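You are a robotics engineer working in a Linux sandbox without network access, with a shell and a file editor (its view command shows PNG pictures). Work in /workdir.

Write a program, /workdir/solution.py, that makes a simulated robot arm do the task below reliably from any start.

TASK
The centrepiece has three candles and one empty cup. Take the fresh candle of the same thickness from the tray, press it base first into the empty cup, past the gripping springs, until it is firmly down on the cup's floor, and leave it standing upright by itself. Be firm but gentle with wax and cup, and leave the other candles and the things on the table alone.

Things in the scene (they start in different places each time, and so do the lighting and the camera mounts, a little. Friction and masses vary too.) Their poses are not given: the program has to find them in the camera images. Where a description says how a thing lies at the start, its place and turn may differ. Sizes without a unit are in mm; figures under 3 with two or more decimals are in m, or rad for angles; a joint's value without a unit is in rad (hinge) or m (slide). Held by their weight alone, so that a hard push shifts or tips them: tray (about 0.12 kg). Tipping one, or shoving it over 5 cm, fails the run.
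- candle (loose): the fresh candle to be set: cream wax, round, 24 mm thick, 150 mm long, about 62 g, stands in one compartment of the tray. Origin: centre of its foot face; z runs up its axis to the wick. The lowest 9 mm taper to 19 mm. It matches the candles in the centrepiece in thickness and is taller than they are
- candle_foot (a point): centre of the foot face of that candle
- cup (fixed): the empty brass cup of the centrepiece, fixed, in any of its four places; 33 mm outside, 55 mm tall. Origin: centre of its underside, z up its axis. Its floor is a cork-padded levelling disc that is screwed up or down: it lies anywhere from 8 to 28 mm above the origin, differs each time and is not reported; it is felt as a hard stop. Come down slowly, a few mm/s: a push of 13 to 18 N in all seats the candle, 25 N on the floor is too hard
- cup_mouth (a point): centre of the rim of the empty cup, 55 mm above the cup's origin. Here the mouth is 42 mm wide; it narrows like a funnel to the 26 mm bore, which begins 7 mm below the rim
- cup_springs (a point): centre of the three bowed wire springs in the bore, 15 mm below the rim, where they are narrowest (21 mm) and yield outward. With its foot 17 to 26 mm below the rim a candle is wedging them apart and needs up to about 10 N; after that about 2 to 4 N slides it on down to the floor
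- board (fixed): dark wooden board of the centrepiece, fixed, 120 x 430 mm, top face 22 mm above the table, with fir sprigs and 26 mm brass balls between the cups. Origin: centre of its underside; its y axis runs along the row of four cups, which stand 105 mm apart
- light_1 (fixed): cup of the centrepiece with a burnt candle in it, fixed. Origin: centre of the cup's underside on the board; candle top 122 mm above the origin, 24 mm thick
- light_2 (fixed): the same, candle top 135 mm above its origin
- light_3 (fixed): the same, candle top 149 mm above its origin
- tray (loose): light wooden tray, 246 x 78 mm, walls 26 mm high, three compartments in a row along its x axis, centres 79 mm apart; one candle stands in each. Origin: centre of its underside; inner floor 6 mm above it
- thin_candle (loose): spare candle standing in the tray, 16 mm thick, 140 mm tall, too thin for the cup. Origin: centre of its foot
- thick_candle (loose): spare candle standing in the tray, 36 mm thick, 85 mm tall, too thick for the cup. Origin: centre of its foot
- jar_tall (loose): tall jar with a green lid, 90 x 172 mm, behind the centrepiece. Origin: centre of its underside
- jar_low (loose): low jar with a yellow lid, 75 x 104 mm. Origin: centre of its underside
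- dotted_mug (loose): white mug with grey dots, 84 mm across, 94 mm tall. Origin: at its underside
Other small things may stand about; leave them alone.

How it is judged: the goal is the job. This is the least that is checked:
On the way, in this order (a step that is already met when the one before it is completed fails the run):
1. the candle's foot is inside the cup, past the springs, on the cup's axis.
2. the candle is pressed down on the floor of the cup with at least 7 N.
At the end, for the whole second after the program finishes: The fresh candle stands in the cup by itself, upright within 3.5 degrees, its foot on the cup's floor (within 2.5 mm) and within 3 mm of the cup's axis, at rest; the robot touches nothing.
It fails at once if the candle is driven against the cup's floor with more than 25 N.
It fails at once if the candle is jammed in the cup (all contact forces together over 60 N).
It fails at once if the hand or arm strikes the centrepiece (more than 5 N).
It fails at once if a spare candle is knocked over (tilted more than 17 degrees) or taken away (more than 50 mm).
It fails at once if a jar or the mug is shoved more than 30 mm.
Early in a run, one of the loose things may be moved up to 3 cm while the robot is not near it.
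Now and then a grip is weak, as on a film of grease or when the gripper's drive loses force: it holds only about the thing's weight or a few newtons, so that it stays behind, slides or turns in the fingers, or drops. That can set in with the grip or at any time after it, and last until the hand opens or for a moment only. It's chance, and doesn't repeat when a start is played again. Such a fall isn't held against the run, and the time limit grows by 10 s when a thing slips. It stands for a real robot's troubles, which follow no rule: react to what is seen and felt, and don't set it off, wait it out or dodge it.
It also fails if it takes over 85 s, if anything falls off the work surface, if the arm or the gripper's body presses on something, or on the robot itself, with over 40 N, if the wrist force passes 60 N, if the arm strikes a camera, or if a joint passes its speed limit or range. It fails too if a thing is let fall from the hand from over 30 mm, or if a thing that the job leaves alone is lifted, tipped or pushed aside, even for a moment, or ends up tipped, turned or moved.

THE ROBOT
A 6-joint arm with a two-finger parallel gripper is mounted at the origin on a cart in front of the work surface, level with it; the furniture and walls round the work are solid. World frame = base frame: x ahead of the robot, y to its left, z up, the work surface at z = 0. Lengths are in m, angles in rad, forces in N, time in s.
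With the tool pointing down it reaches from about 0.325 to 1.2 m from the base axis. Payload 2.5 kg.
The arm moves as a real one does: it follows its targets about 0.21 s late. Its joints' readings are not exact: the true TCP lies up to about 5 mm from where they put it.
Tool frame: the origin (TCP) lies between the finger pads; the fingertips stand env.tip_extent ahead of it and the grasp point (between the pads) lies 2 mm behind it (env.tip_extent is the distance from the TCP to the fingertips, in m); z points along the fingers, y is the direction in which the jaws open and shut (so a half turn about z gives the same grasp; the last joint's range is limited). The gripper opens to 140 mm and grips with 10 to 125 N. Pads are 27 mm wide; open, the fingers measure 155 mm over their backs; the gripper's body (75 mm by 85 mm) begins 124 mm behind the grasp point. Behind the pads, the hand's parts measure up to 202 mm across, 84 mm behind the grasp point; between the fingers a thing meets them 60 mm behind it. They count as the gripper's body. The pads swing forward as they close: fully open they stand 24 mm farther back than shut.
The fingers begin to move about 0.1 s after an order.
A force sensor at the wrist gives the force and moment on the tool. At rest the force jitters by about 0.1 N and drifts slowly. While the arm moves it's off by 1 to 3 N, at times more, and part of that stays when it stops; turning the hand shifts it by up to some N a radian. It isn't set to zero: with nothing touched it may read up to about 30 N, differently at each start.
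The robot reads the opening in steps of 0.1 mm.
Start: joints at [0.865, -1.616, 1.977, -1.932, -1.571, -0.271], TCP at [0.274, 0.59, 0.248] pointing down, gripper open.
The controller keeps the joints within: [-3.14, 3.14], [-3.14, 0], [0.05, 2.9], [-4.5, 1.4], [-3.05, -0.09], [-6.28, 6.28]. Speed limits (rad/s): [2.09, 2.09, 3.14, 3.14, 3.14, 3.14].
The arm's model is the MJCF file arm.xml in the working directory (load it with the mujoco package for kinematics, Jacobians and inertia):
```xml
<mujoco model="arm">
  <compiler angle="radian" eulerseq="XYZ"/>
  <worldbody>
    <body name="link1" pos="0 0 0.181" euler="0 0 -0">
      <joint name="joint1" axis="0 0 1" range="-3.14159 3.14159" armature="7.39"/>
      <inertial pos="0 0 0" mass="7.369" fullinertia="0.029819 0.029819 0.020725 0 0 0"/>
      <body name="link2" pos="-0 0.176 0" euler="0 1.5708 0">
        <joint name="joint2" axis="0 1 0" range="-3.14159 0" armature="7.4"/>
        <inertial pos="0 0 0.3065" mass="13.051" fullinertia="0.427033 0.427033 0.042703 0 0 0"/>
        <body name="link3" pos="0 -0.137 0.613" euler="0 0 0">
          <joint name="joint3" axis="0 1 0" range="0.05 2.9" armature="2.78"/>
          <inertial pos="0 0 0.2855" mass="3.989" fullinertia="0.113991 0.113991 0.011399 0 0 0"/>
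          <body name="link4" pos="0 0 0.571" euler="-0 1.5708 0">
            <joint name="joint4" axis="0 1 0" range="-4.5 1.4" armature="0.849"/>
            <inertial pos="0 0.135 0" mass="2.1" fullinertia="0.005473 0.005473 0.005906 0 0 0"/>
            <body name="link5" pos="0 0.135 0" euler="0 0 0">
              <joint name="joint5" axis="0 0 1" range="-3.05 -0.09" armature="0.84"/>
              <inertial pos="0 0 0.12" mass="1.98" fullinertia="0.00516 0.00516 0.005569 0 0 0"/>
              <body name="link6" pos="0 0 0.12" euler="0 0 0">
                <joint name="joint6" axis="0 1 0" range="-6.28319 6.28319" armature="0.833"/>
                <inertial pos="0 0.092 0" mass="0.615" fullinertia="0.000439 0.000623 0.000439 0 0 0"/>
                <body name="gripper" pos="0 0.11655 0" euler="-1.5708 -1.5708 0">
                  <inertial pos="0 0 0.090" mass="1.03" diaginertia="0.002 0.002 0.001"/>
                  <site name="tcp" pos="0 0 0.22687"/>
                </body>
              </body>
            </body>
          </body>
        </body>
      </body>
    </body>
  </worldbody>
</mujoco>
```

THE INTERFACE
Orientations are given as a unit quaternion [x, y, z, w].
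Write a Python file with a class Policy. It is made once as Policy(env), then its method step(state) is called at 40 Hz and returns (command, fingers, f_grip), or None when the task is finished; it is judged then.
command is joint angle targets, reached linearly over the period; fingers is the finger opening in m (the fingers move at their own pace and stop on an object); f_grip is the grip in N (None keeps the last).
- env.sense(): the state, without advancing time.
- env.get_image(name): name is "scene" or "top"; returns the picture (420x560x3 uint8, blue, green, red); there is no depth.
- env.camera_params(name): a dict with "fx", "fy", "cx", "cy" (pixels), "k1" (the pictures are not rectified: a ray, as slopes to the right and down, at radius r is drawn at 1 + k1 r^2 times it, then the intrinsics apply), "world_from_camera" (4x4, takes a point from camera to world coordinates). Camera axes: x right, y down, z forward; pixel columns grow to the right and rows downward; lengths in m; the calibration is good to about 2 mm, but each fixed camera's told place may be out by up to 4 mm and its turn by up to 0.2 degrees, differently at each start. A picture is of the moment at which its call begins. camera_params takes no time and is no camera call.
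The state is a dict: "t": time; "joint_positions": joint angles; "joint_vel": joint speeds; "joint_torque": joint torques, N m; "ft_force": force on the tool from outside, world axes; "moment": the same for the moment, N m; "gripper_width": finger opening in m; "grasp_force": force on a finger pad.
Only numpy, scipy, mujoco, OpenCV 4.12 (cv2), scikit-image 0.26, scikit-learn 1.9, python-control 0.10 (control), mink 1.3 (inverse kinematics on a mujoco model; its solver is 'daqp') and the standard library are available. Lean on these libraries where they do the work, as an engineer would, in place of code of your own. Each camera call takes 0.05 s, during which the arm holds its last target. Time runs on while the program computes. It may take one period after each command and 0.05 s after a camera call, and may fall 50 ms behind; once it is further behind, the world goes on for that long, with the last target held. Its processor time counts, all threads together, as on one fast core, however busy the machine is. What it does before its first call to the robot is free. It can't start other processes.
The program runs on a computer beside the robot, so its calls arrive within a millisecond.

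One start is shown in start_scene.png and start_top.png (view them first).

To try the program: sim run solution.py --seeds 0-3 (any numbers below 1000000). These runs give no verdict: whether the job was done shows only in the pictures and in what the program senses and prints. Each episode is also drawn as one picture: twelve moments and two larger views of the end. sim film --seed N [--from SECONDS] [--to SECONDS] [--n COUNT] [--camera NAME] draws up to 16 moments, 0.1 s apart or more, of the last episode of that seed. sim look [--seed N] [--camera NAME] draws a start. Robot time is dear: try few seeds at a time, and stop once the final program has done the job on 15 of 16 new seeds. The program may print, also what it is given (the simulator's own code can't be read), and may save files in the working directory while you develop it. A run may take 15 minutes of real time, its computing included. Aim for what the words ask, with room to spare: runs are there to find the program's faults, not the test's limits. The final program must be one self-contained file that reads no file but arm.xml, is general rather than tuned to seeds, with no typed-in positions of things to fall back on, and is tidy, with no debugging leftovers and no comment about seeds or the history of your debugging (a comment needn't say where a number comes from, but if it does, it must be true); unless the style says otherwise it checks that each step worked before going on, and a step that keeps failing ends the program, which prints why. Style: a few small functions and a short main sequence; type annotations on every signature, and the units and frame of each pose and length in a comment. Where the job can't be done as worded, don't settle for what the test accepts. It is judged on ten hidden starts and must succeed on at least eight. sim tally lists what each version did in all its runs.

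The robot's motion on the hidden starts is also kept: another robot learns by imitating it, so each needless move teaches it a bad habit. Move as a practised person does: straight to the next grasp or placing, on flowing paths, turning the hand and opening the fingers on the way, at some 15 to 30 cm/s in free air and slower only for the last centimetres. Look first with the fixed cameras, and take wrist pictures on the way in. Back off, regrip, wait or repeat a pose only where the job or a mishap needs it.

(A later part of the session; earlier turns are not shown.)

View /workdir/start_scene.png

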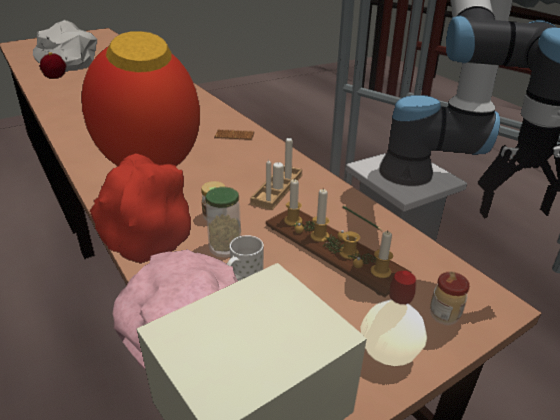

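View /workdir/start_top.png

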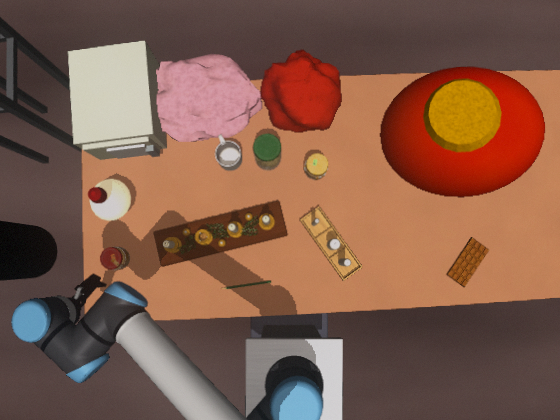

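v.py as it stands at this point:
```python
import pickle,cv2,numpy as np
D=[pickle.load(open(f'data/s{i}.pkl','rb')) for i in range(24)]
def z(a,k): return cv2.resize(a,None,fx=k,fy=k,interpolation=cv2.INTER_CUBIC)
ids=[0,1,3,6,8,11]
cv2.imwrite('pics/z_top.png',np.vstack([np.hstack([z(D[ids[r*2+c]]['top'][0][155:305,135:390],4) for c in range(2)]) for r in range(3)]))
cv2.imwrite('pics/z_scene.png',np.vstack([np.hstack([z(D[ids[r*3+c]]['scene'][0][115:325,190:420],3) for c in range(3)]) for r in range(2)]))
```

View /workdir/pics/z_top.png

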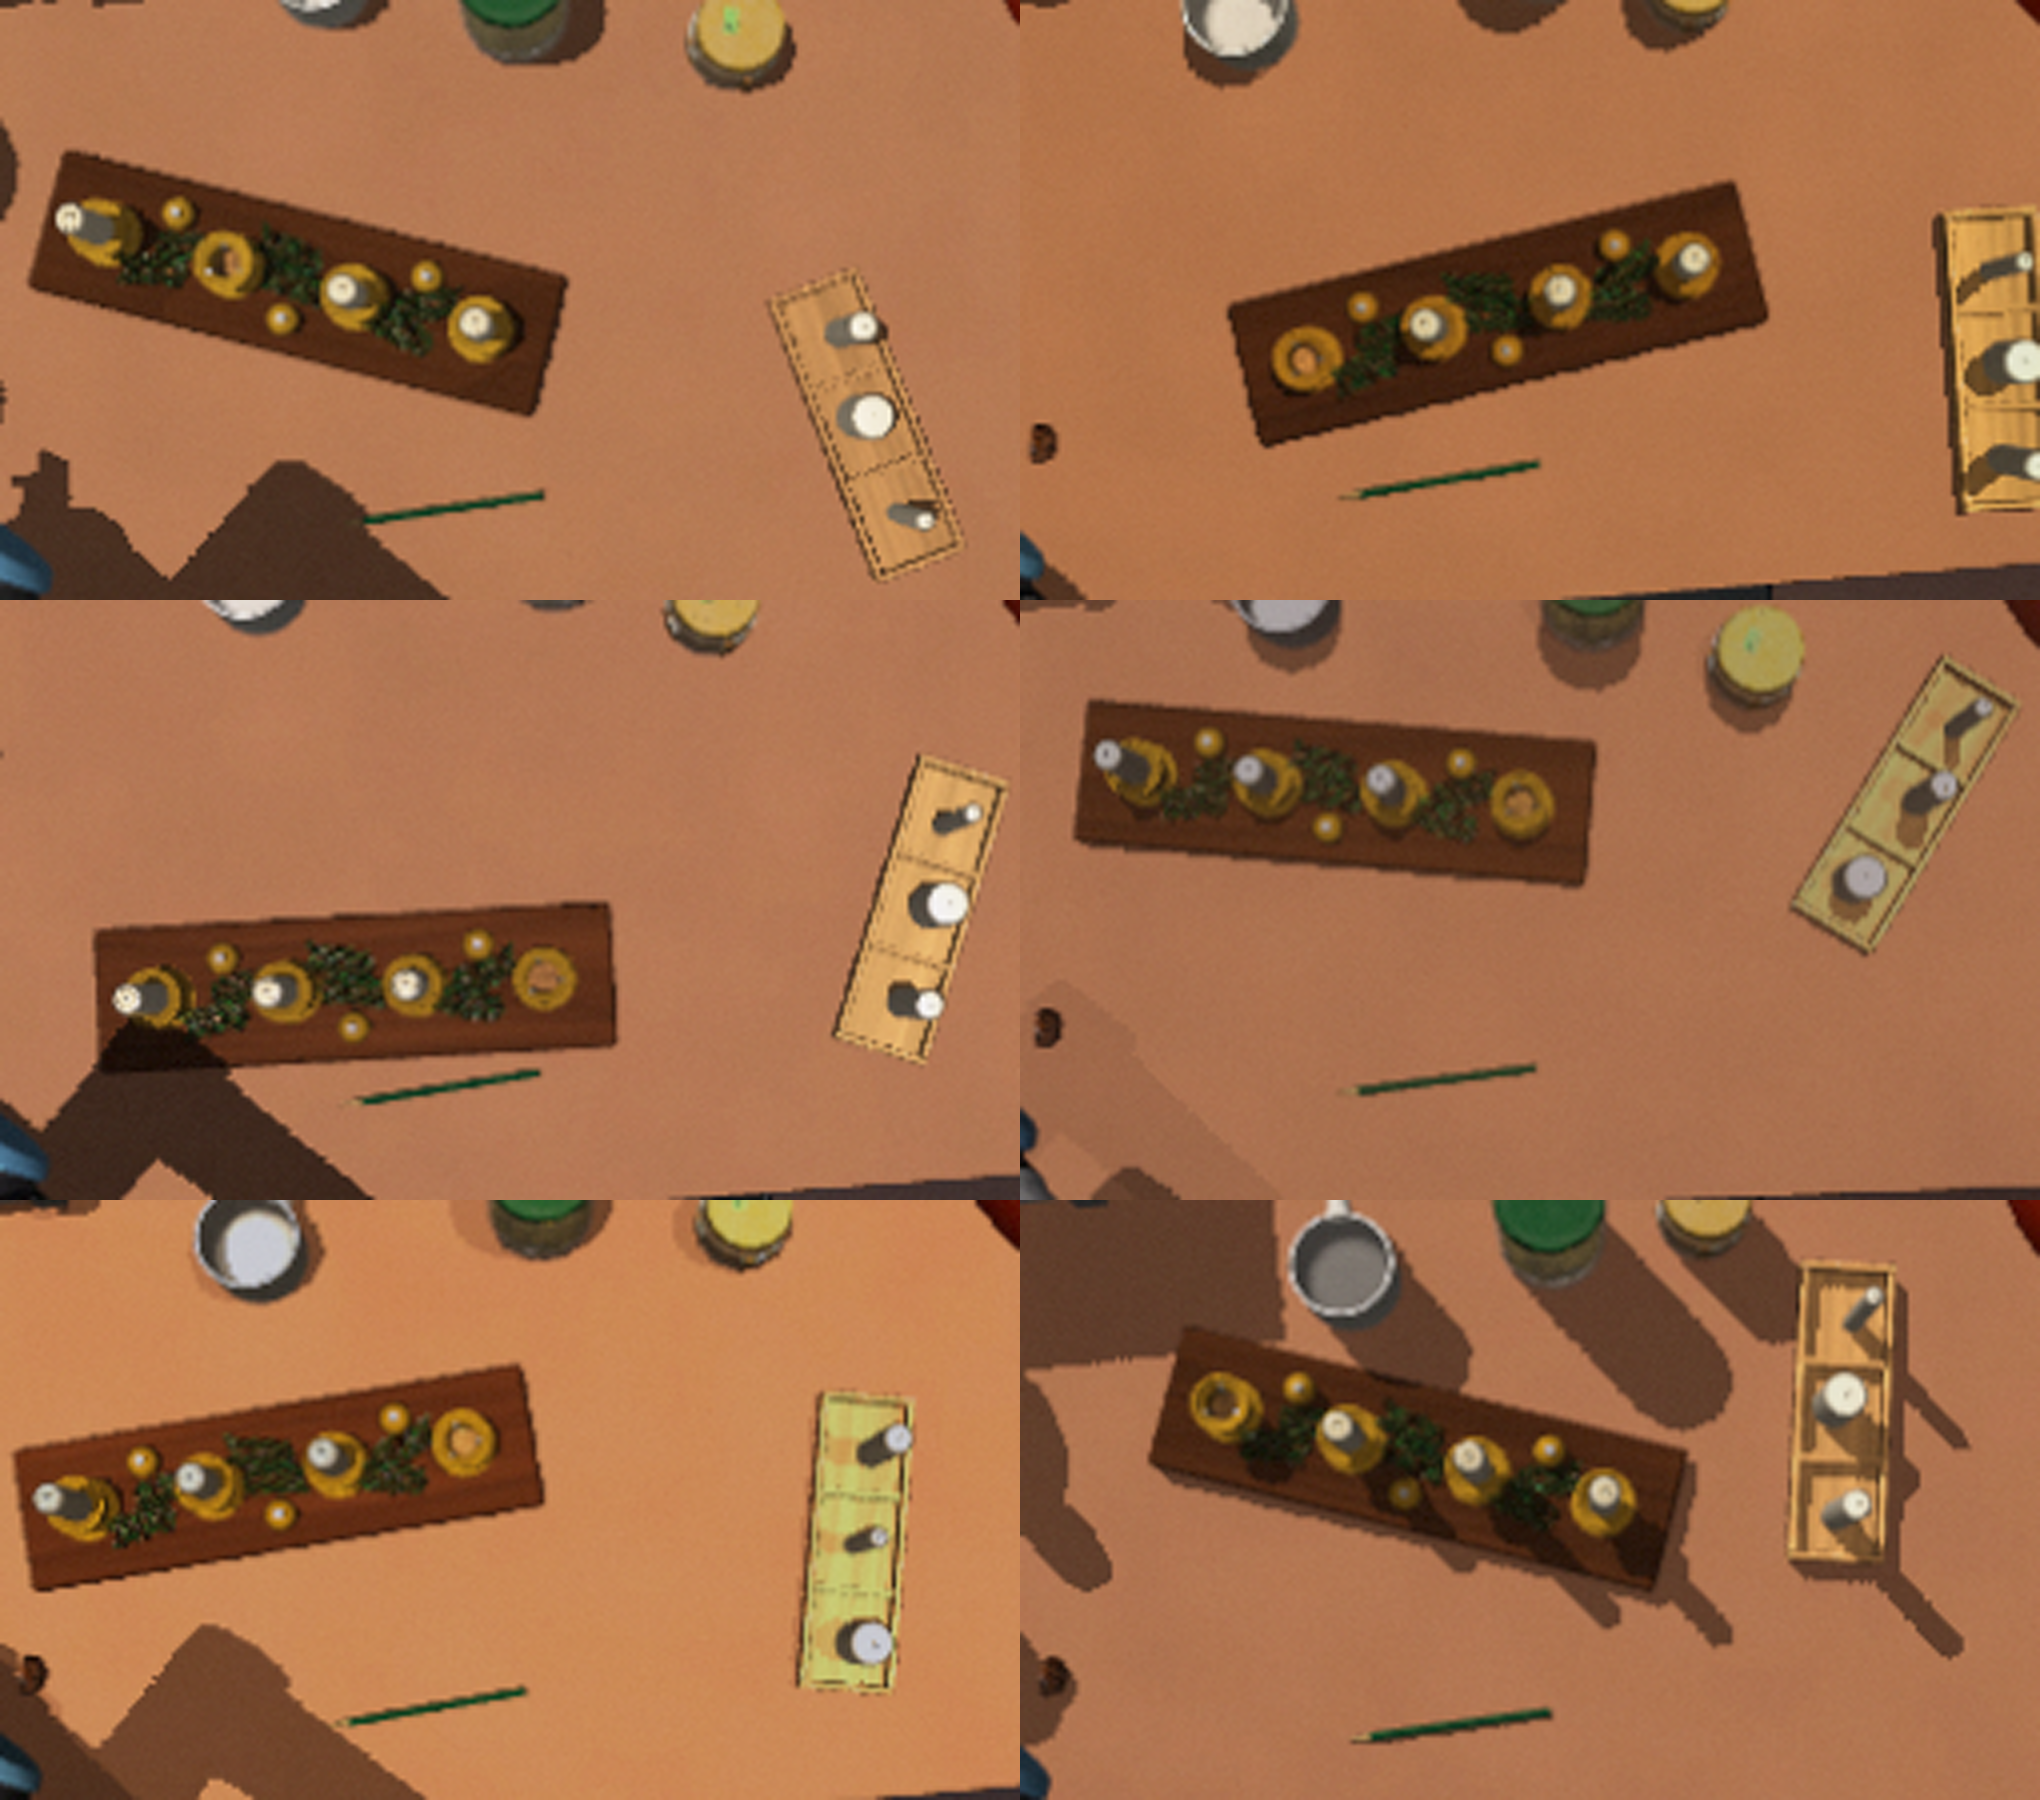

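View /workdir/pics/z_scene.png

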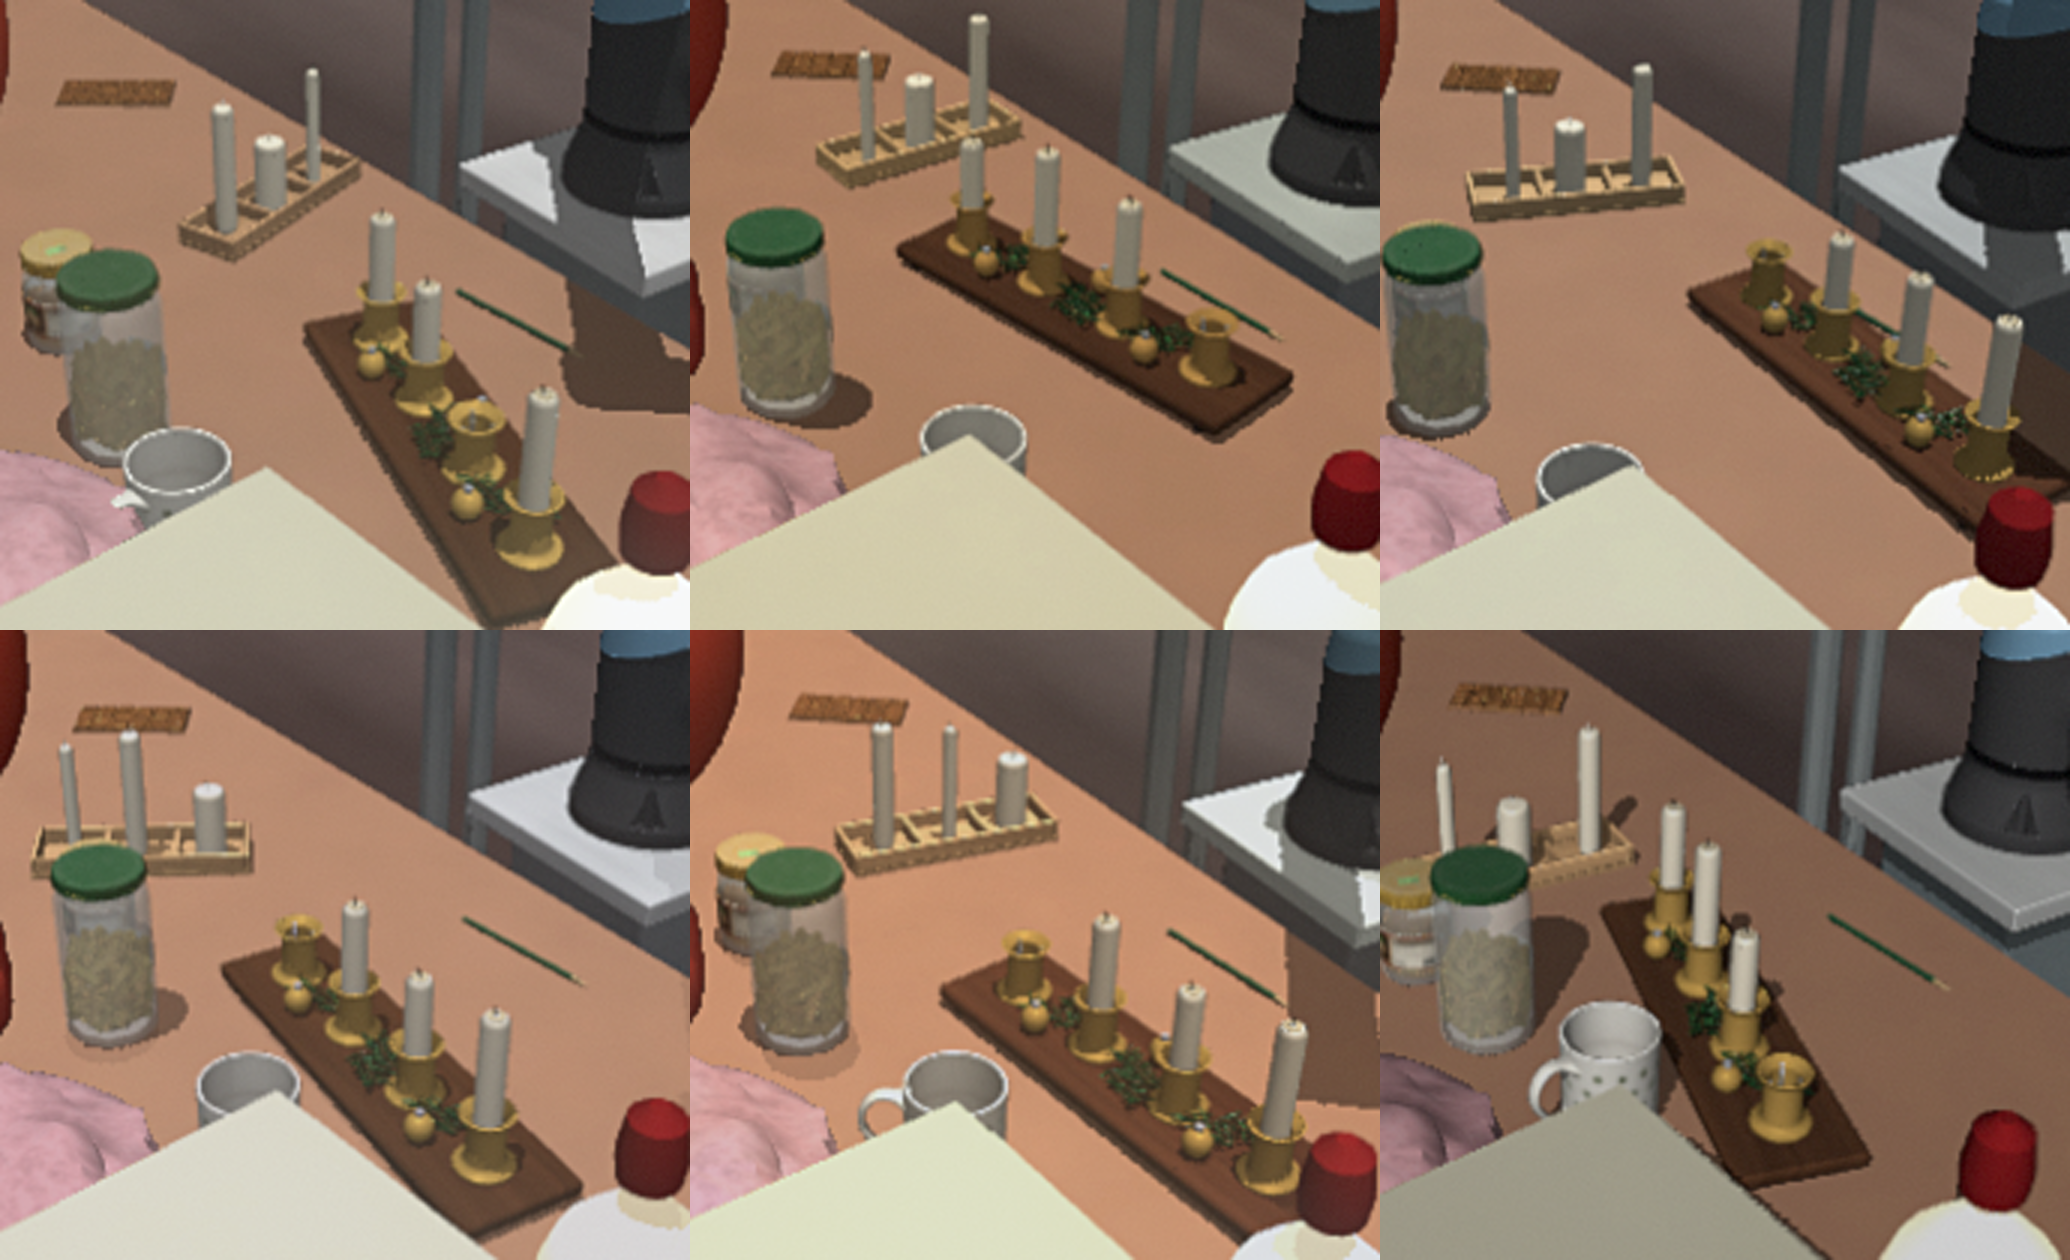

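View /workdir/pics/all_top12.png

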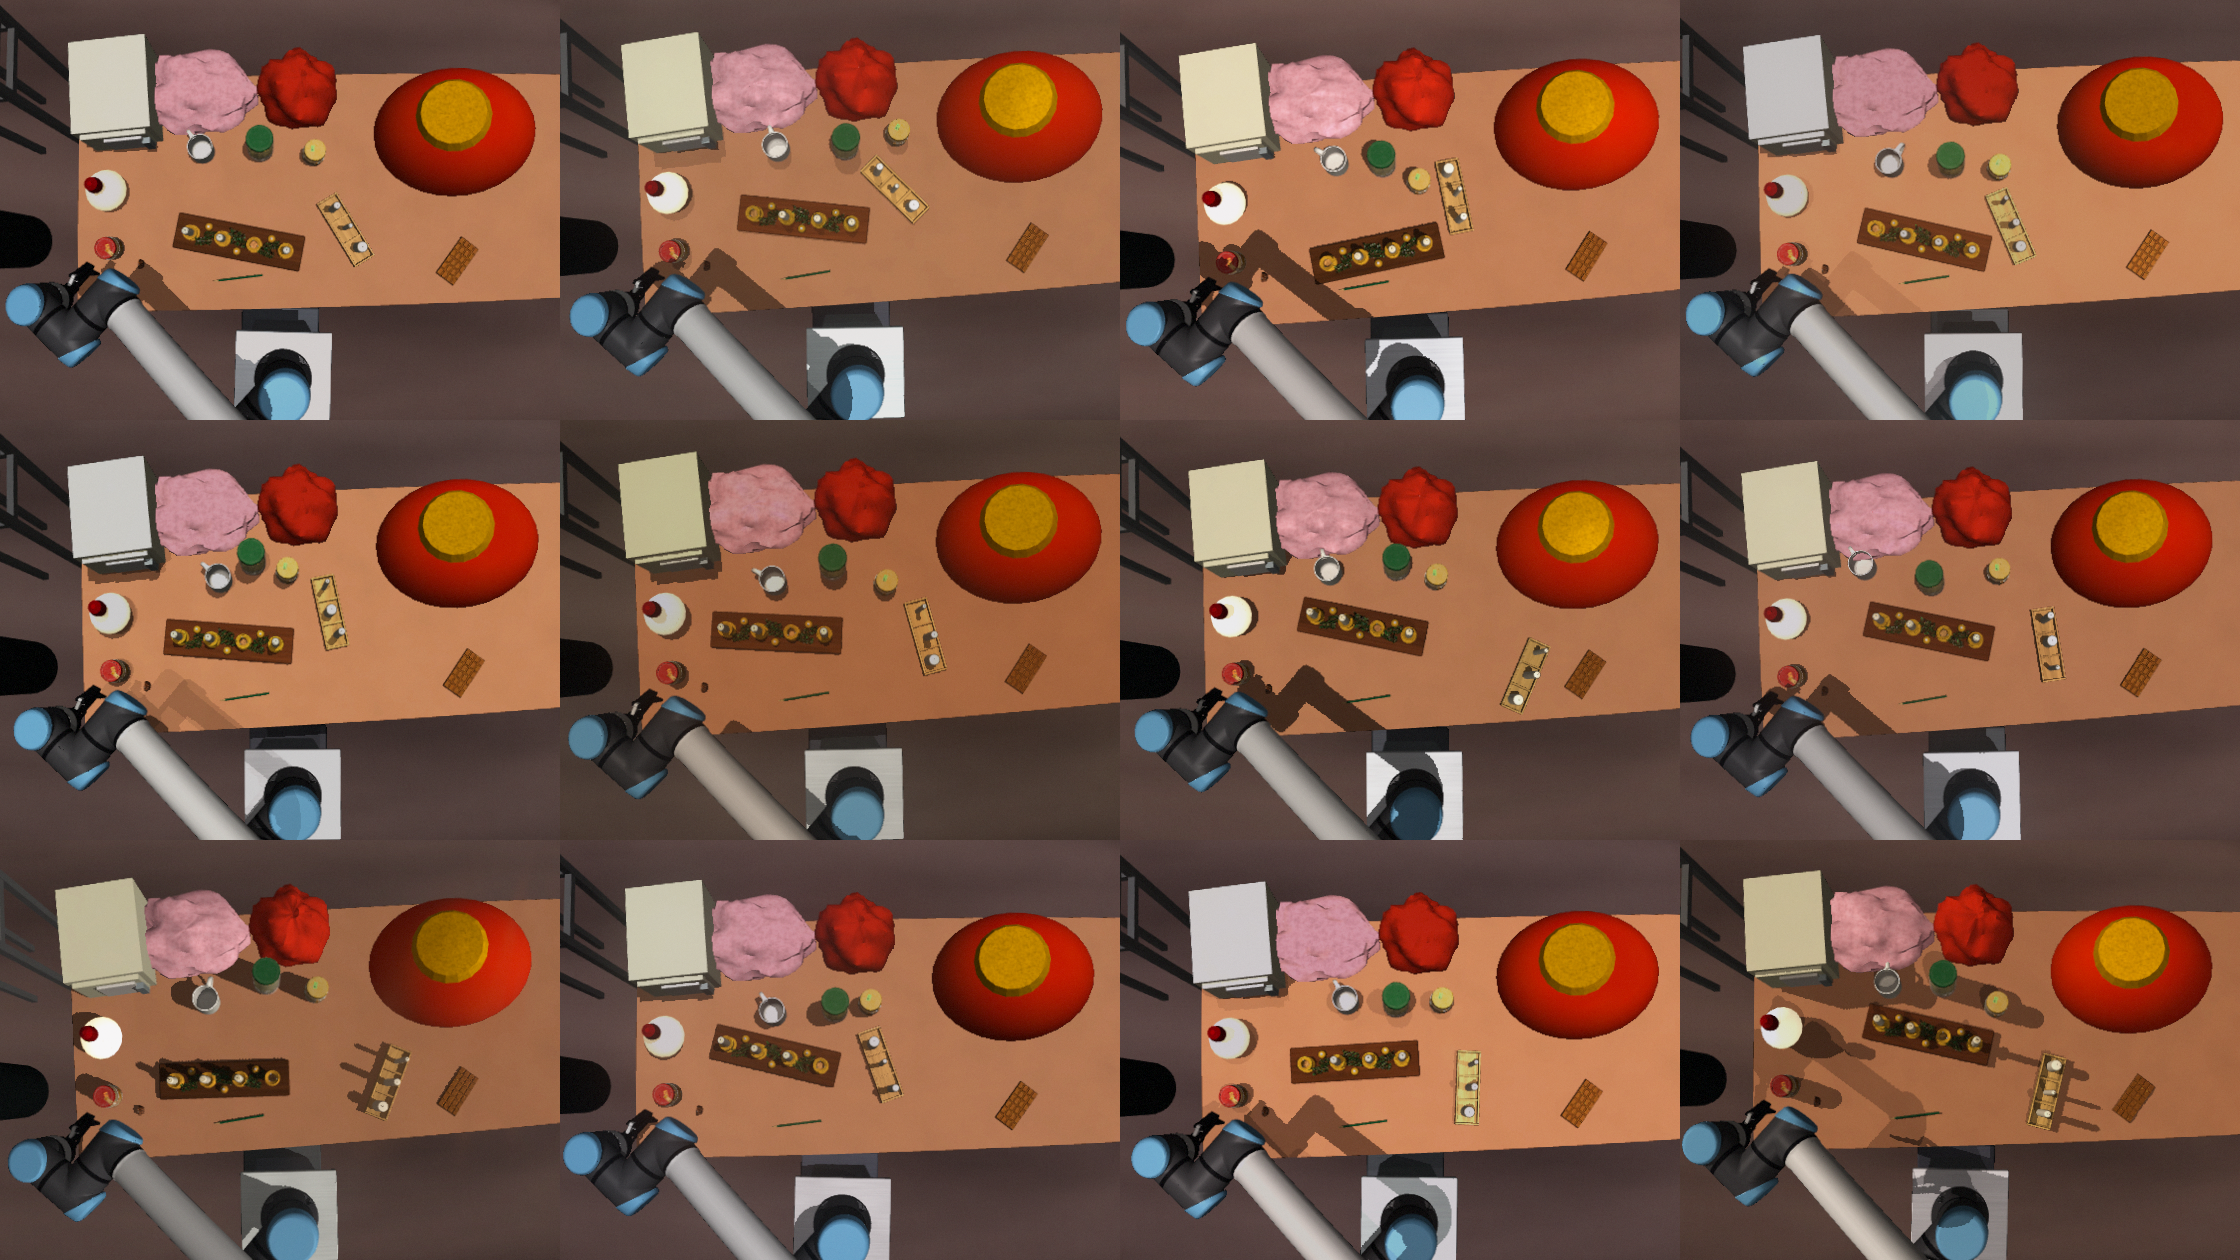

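```bash
cd /workdir; cat > vis.py <<'E'
from __future__ import annotations
from dataclasses import dataclass, replace
from itertools import combinations, permutations
from typing import Any, NamedTuple
import cv2
import numpy as np
from scipy import ndimage
from scipy.optimize import least_squares
from scipy.spatial.transform import Rotation
Array = np.ndarray
UP = np.array([0.0, 0.0, 1.0])
class Failure(Exception): pass

class Shape(NamedTuple):
    radius: float
    top: float
    shown: float
FRESH = Shape(0.012, 0.156, 0.10)
THIN = Shape(0.008, 0.146, 0.10)
THICK = Shape(0.018, 0.091, 0.05)
LIGHTS = (Shape(0.012, 0.144, 0.05), Shape(0.012, 0.157, 0.05), Shape(0.012, 0.171, 0.05))
RIM_Z=0.077; CUP_PITCH=0.105; TRAY_PITCH=0.079

@dataclass(frozen=True)
class Camera:
    matrix: Array
    k1: float
    rotation: Array
    position: Array
    @staticmethod
    def of(p):
        pose = np.asarray(p["world_from_camera"])
        return Camera(np.array([[p["fx"], 0, p["cx"]], [0, p["fy"], p["cy"]], [0, 0, 1]]), p["k1"], pose[:3, :3], pose[:3, 3])
    def project(self, points):
        local = (points - self.position) @ self.rotation
        s = local[..., :2] / local[..., 2:]
        s = s * (1 + self.k1 * (s * s).sum(-1, keepdims=True))
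        return s * self.matrix.diagonal()[:2] + self.matrix[:2, 2]
    def at_height(self, pixel, z):
        s = cv2.undistortPoints(np.float64(pixel).reshape(1, 1, 2), self.matrix, np.array([self.k1, 0, 0, 0])).ravel()
        ray = self.rotation @ np.append(s, 1)
        return self.position + ray * (z - self.position[2]) / ray[2]
    def nudged(self, d):
        return replace(self, position=self.position + d[:3], rotation=Rotation.from_rotvec(d[3:]).as_matrix() @ self.rotation)

def unit(v): return v/np.linalg.norm(v,axis=-1,keepdims=True)
def sample(image, pixels):
    return cv2.remap(image, np.float32(pixels), None, cv2.INTER_LINEAR, borderMode=cv2.BORDER_REPLICATE)
def grid(reach, step):
    t = np.arange(-reach, reach + step / 2, step)
    return np.stack(np.meshgrid(t, t), -1).reshape(-1, 2)
def circle(n):
    a=np.linspace(0,2*np.pi,n,endpoint=False); return np.stack([np.cos(a),np.sin(a)],-1)
def paleness(image):
    return image.min(-1)-0.4*image.max(-1)

def find_discs(image, cam):
    pale=paleness(image)
    blob=cv2.GaussianBlur(pale,(0,0),2.0)-cv2.GaussianBlur(pale,(0,0),5.0)
    peaks=np.argwhere((blob==ndimage.maximum_filter(blob,11))&(blob>10)&(pale>25))[:,::-1]
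    ring=circle(24); out=[]
    for pk in peaks:
        best=(-1e9,)
        c=pk+grid(3,0.25)
        for r in np.arange(2,7,0.25):
            e=sample(pale,c[:,None]+ring*(r-0.8))-sample(pale,c[:,None]+ring*(r+0.8))
            s=(np.sign(e)*np.sqrt(abs(e))).mean(1); i=s.argmax()
            if s[i]>best[0]: best=(s[i],c[i],r)
        out.append(best+(blob[pk[1],pk[0]],))
    return out
E
cat > v.py <<'E'
import pickle,time
from vis import *
T=[]
for i in range(24):
    d=pickle.load(open(f'data/s{i}.pkl','rb')); im=np.float32(d['top'][0]); cam=Camera.of(d['top'][1])
    t=time.time(); o=find_discs(im,cam); o.sort(key=lambda a:-a[0])
    print(i,len(o),round(time.time()-t,2),' '.join('(%d,%d r%.2f s%.1f b%d)'%(*a[1],a[2],a[0],a[3]) for a in o[:9]))
    T.append(np.vstack([cv2.resize(cv2.getRectSubPix(d['top'][0],(25,25),tuple(map(float,a[1].round()))),None,fx=6,fy=6,interpolation=0) for a in o[:7]]))
cv2.imwrite('pics/t.png',np.hstack(T[11:]))
E
python3 v.py
```

View /workdir/pics/t.png

```text
0 73 0.58 (353,258 r5.00 s8.9 b59) (253,235 r4.00 s8.7 b57) (219,226 r3.50 s8.7 b56) (350,236 r3.25 s8.5 b55) (366,284 r2.00 s8.5 b34) (151,209 r3.50 s8.0 b47) (89,198 r2.00 s7.9 b58) (77,286 r2.50 s7.5 b37) (97,181 r2.25 s7.4 b57)
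1 70 0.56 (386,245 r5.00 s8.9 b59) (389,271 r3.25 s8.7 b55) (303,219 r3.75 s8.1 b48) (385,220 r2.00 s8.1 b30) (269,227 r4.00 s8.1 b47) (235,235 r3.75 s8.0 b47) (81,195 r2.00 s7.0 b42) (89,177 r2.50 s6.7 b56) (69,290 r2.25 s6.4 b34)
2 77 0.62 (357,281 r5.00 s9.1 b60) (252,229 r3.75 s9.0 b56) (353,255 r3.25 s8.9 b59) (348,231 r2.00 s8.6 b36) (184,216 r3.50 s8.6 b53) (218,223 r3.50 s8.5 b53) (76,290 r2.00 s7.5 b46) (87,199 r2.00 s7.3 b53) (95,182 r2.50 s7.1 b56)
3 83 0.66 (367,255 r3.25 s9.6 b63) (371,230 r4.75 s9.5 b67) (377,207 r2.00 s8.8 b32) (166,254 r3.50 s8.7 b55) (201,252 r3.50 s8.6 b59) (236,250 r3.75 s8.5 b60) (79,283 r2.00 s8.3 b26) (89,197 r2.00 s7.6 b56) (96,180 r2.00 s7.2 b56)
4 75 0.6 (293,200 r3.50 s9.1 b66) (370,224 r5.00 s9.1 b54) (225,187 r3.50 s8.9 b63) (354,171 r3.25 s8.7 b51) (364,194 r2.00 s8.3 b29) (191,181 r3.50 s8.3 b58) (73,153 r2.75 s6.8 b28) (134,143 r3.00 s6.7 b21) (70,302 r2.00 s6.6 b39)
5 78 0.62 (253,237 r3.50 s9.6 b70) (219,234 r3.50 s9.3 b64) (152,228 r3.25 s9.1 b60) (358,182 r3.25 s8.9 b51) (365,202 r4.75 s8.8 b53) (385,225 r2.00 s8.4 b27) (78,285 r2.00 s7.3 b40) (141,137 r2.75 s6.8 b20) (87,200 r2.00 s6.8 b45)
6 64 0.51 (156,193 r3.25 s8.2 b47) (191,197 r3.25 s8.1 b51) (224,199 r3.50 s8.0 b50) (365,200 r3.25 s7.7 b38) (346,223 r5.00 s7.5 b41) (375,181 r2.00 s7.4 b22) (69,282 r2.00 s6.9 b35) (81,135 r2.75 s6.4 b22) (141,128 r2.75 s6.2 b16)
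7 66 0.53 (377,244 r3.25 s8.6 b50) (380,223 r5.00 s8.6 b53) (248,208 r3.75 s8.5 b57) (373,275 r2.00 s8.3 b28) (214,204 r3.50 s8.2 b52) (180,200 r3.50 s8.1 b51) (83,178 r2.00 s6.8 b43) (67,285 r2.00 s6.7 b33) (76,196 r2.00 s6.5 b42)
8 79 0.63 (359,214 r3.25 s9.2 b54) (182,223 r3.50 s9.1 b65) (352,265 r5.00 s9.1 b53) (215,217 r3.50 s8.9 b63) (146,229 r3.50 s8.7 b58) (354,238 r2.00 s8.2 b26) (100,150 r2.00 s7.6 b17) (142,147 r3.50 s7.0 b35) (84,203 r2.00 s6.8 b48)
9 75 0.6 (272,223 r3.50 s9.4 b66) (238,227 r3.50 s9.3 b63) (376,221 r3.25 s8.9 b53) (169,235 r3.50 s8.7 b54) (344,180 r5.00 s8.7 b58) (359,200 r2.00 s8.4 b29) (77,284 r2.00 s7.7 b39) (148,132 r2.00 s6.8 b17) (87,139 r2.00 s6.6 b23)
10 69 0.55 (327,195 r3.25 s9.3 b63) (313,176 r5.00 s9.2 b68) (240,192 r3.50 s8.3 b54) (274,196 r3.50 s8.3 b56) (335,215 r2.00 s8.3 b33) (207,186 r3.75 s7.4 b48) (81,200 r2.00 s6.6 b48) (71,290 r2.25 s6.4 b38) (89,183 r2.50 s6.3 b48)
11 73 0.58 (341,203 r5.00 s8.4 b55) (280,227 r4.00 s8.2 b49) (343,230 r3.25 s8.2 b53) (214,211 r3.75 s8.1 b47) (246,218 r3.75 s8.0 b46) (348,178 r2.00 s8.0 b30) (213,151 r2.25 s7.2 b41) (86,201 r2.00 s7.1 b56) (95,184 r2.50 s6.8 b52)
12 74 0.58 (286,249 r3.75 s9.6 b69) (219,236 r3.50 s9.3 b64) (362,246 r5.00 s9.2 b58) (336,204 r3.25 s8.9 b55) (350,225 r2.00 s8.6 b32) (184,230 r3.50 s8.4 b56) (105,140 r2.00 s7.3 b16) (70,281 r2.25 s7.0 b43) (138,137 r2.00 s6.9 b16)
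13 67 0.52 (353,204 r5.00 s9.4 b67) (319,166 r3.25 s9.2 b62) (291,221 r3.75 s8.8 b60) (336,185 r2.00 s8.7 b36) (256,217 r3.75 s8.7 b60) (221,214 r3.75 s7.9 b52) (77,282 r2.00 s7.4 b32) (247,366 r2.00 s6.9 b23) (95,178 r2.25 s6.7 b49)
14 88 0.68 (271,248 r4.00 s9.6 b62) (343,215 r3.25 s9.2 b63) (306,241 r3.75 s9.0 b65) (328,167 r5.00 s8.9 b65) (237,255 r3.75 s8.8 b63) (339,188 r2.00 s8.5 b35) (85,206 r2.00 s6.7 b55) (198,150 r3.00 s6.6 b43) (101,153 r2.00 s6.2 b15)
15 72 0.57 (292,248 r3.50 s9.5 b68) (258,241 r3.75 s9.2 b64) (223,233 r3.50 s8.7 b60) (340,245 r5.00 s8.3 b49) (335,221 r3.25 s8.3 b47) (325,197 r2.00 s7.8 b24) (145,142 r3.50 s7.0 b35) (80,141 r3.00 s6.6 b27) (71,290 r2.50 s6.5 b37)
16 70 0.56 (275,221 r3.75 s9.2 b66) (331,189 r5.00 s9.1 b62) (341,210 r3.25 s8.9 b55) (173,213 r3.50 s8.8 b57) (207,216 r3.50 s8.7 b59) (327,160 r2.00 s8.6 b31) (79,279 r2.00 s8.1 b31) (83,141 r2.50 s7.2 b25) (144,132 r2.50 s7.1 b18)
17 58 0.47 (374,239 r5.00 s9.0 b59) (374,214 r3.25 s8.7 b54) (364,185 r2.00 s8.2 b26) (263,210 r3.75 s8.1 b45) (160,206 r3.50 s7.5 b37) (193,207 r3.75 s7.4 b40) (247,406 r2.00 s6.8 b17) (92,178 r2.00 s6.4 b44) (198,151 r2.25 s6.1 b37)
18 84 0.68 (398,279 r5.00 s8.9 b59) (416,254 r3.25 s8.8 b53) (288,211 r3.75 s8.2 b53) (426,230 r2.00 s8.0 b28) (189,191 r3.50 s7.5 b43) (92,198 r2.00 s7.5 b55) (221,197 r3.50 s7.4 b46) (100,181 r2.25 s6.7 b56) (141,141 r2.00 s6.2 b13)
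19 65 0.53 (372,220 r5.00 s9.7 b65) (370,194 r3.25 s9.5 b59) (377,247 r2.00 s8.6 b33) (296,217 r3.75 s8.3 b56) (195,196 r3.75 s7.5 b45) (229,203 r3.75 s7.5 b46) (76,287 r2.25 s6.5 b34) (172,131 r2.00 s6.3 b26) (102,149 r2.00 s6.1 b15)
20 62 0.5 (238,238 r4.25 s8.0 b48) (383,266 r5.00 s7.7 b40) (397,241 r3.25 s7.5 b39) (205,239 r4.75 s7.2 b51) (174,240 r3.50 s7.1 b52) (407,218 r2.00 s7.0 b23) (209,142 r3.50 s6.2 b41) (114,263 r2.00 s5.7 b17) (82,201 r2.00 s5.6 b43)
21 68 0.53 (314,201 r5.00 s9.0 b59) (335,247 r3.25 s8.8 b57) (324,220 r2.00 s8.7 b32) (160,199 r3.50 s7.9 b43) (225,214 r3.50 s7.9 b49) (193,207 r3.50 s7.8 b47) (67,291 r2.00 s7.5 b36) (203,157 r2.50 s6.5 b38) (102,147 r2.00 s6.3 b17)
22 86 0.68 (247,217 r3.50 s9.3 b66) (349,271 r5.00 s9.1 b54) (281,215 r3.50 s9.1 b67) (213,219 r3.50 s8.9 b62) (354,246 r3.25 s8.9 b51) (356,221 r2.00 s8.7 b26) (215,142 r2.25 s7.2 b39) (148,147 r3.50 s7.1 b36) (84,145 r3.00 s6.7 b28)
23 64 0.54 (367,273 r3.25 s7.6 b46) (82,189 r2.00 s7.4 b52) (376,224 r5.00 s7.2 b45) (373,251 r2.00 s7.0 b33) (229,185 r3.75 s6.9 b36) (296,199 r3.75 s6.8 b39) (196,177 r3.75 s6.7 b36) (91,172 r2.75 s6.6 b56) (324,333 r3.75 s6.0 b37)
```

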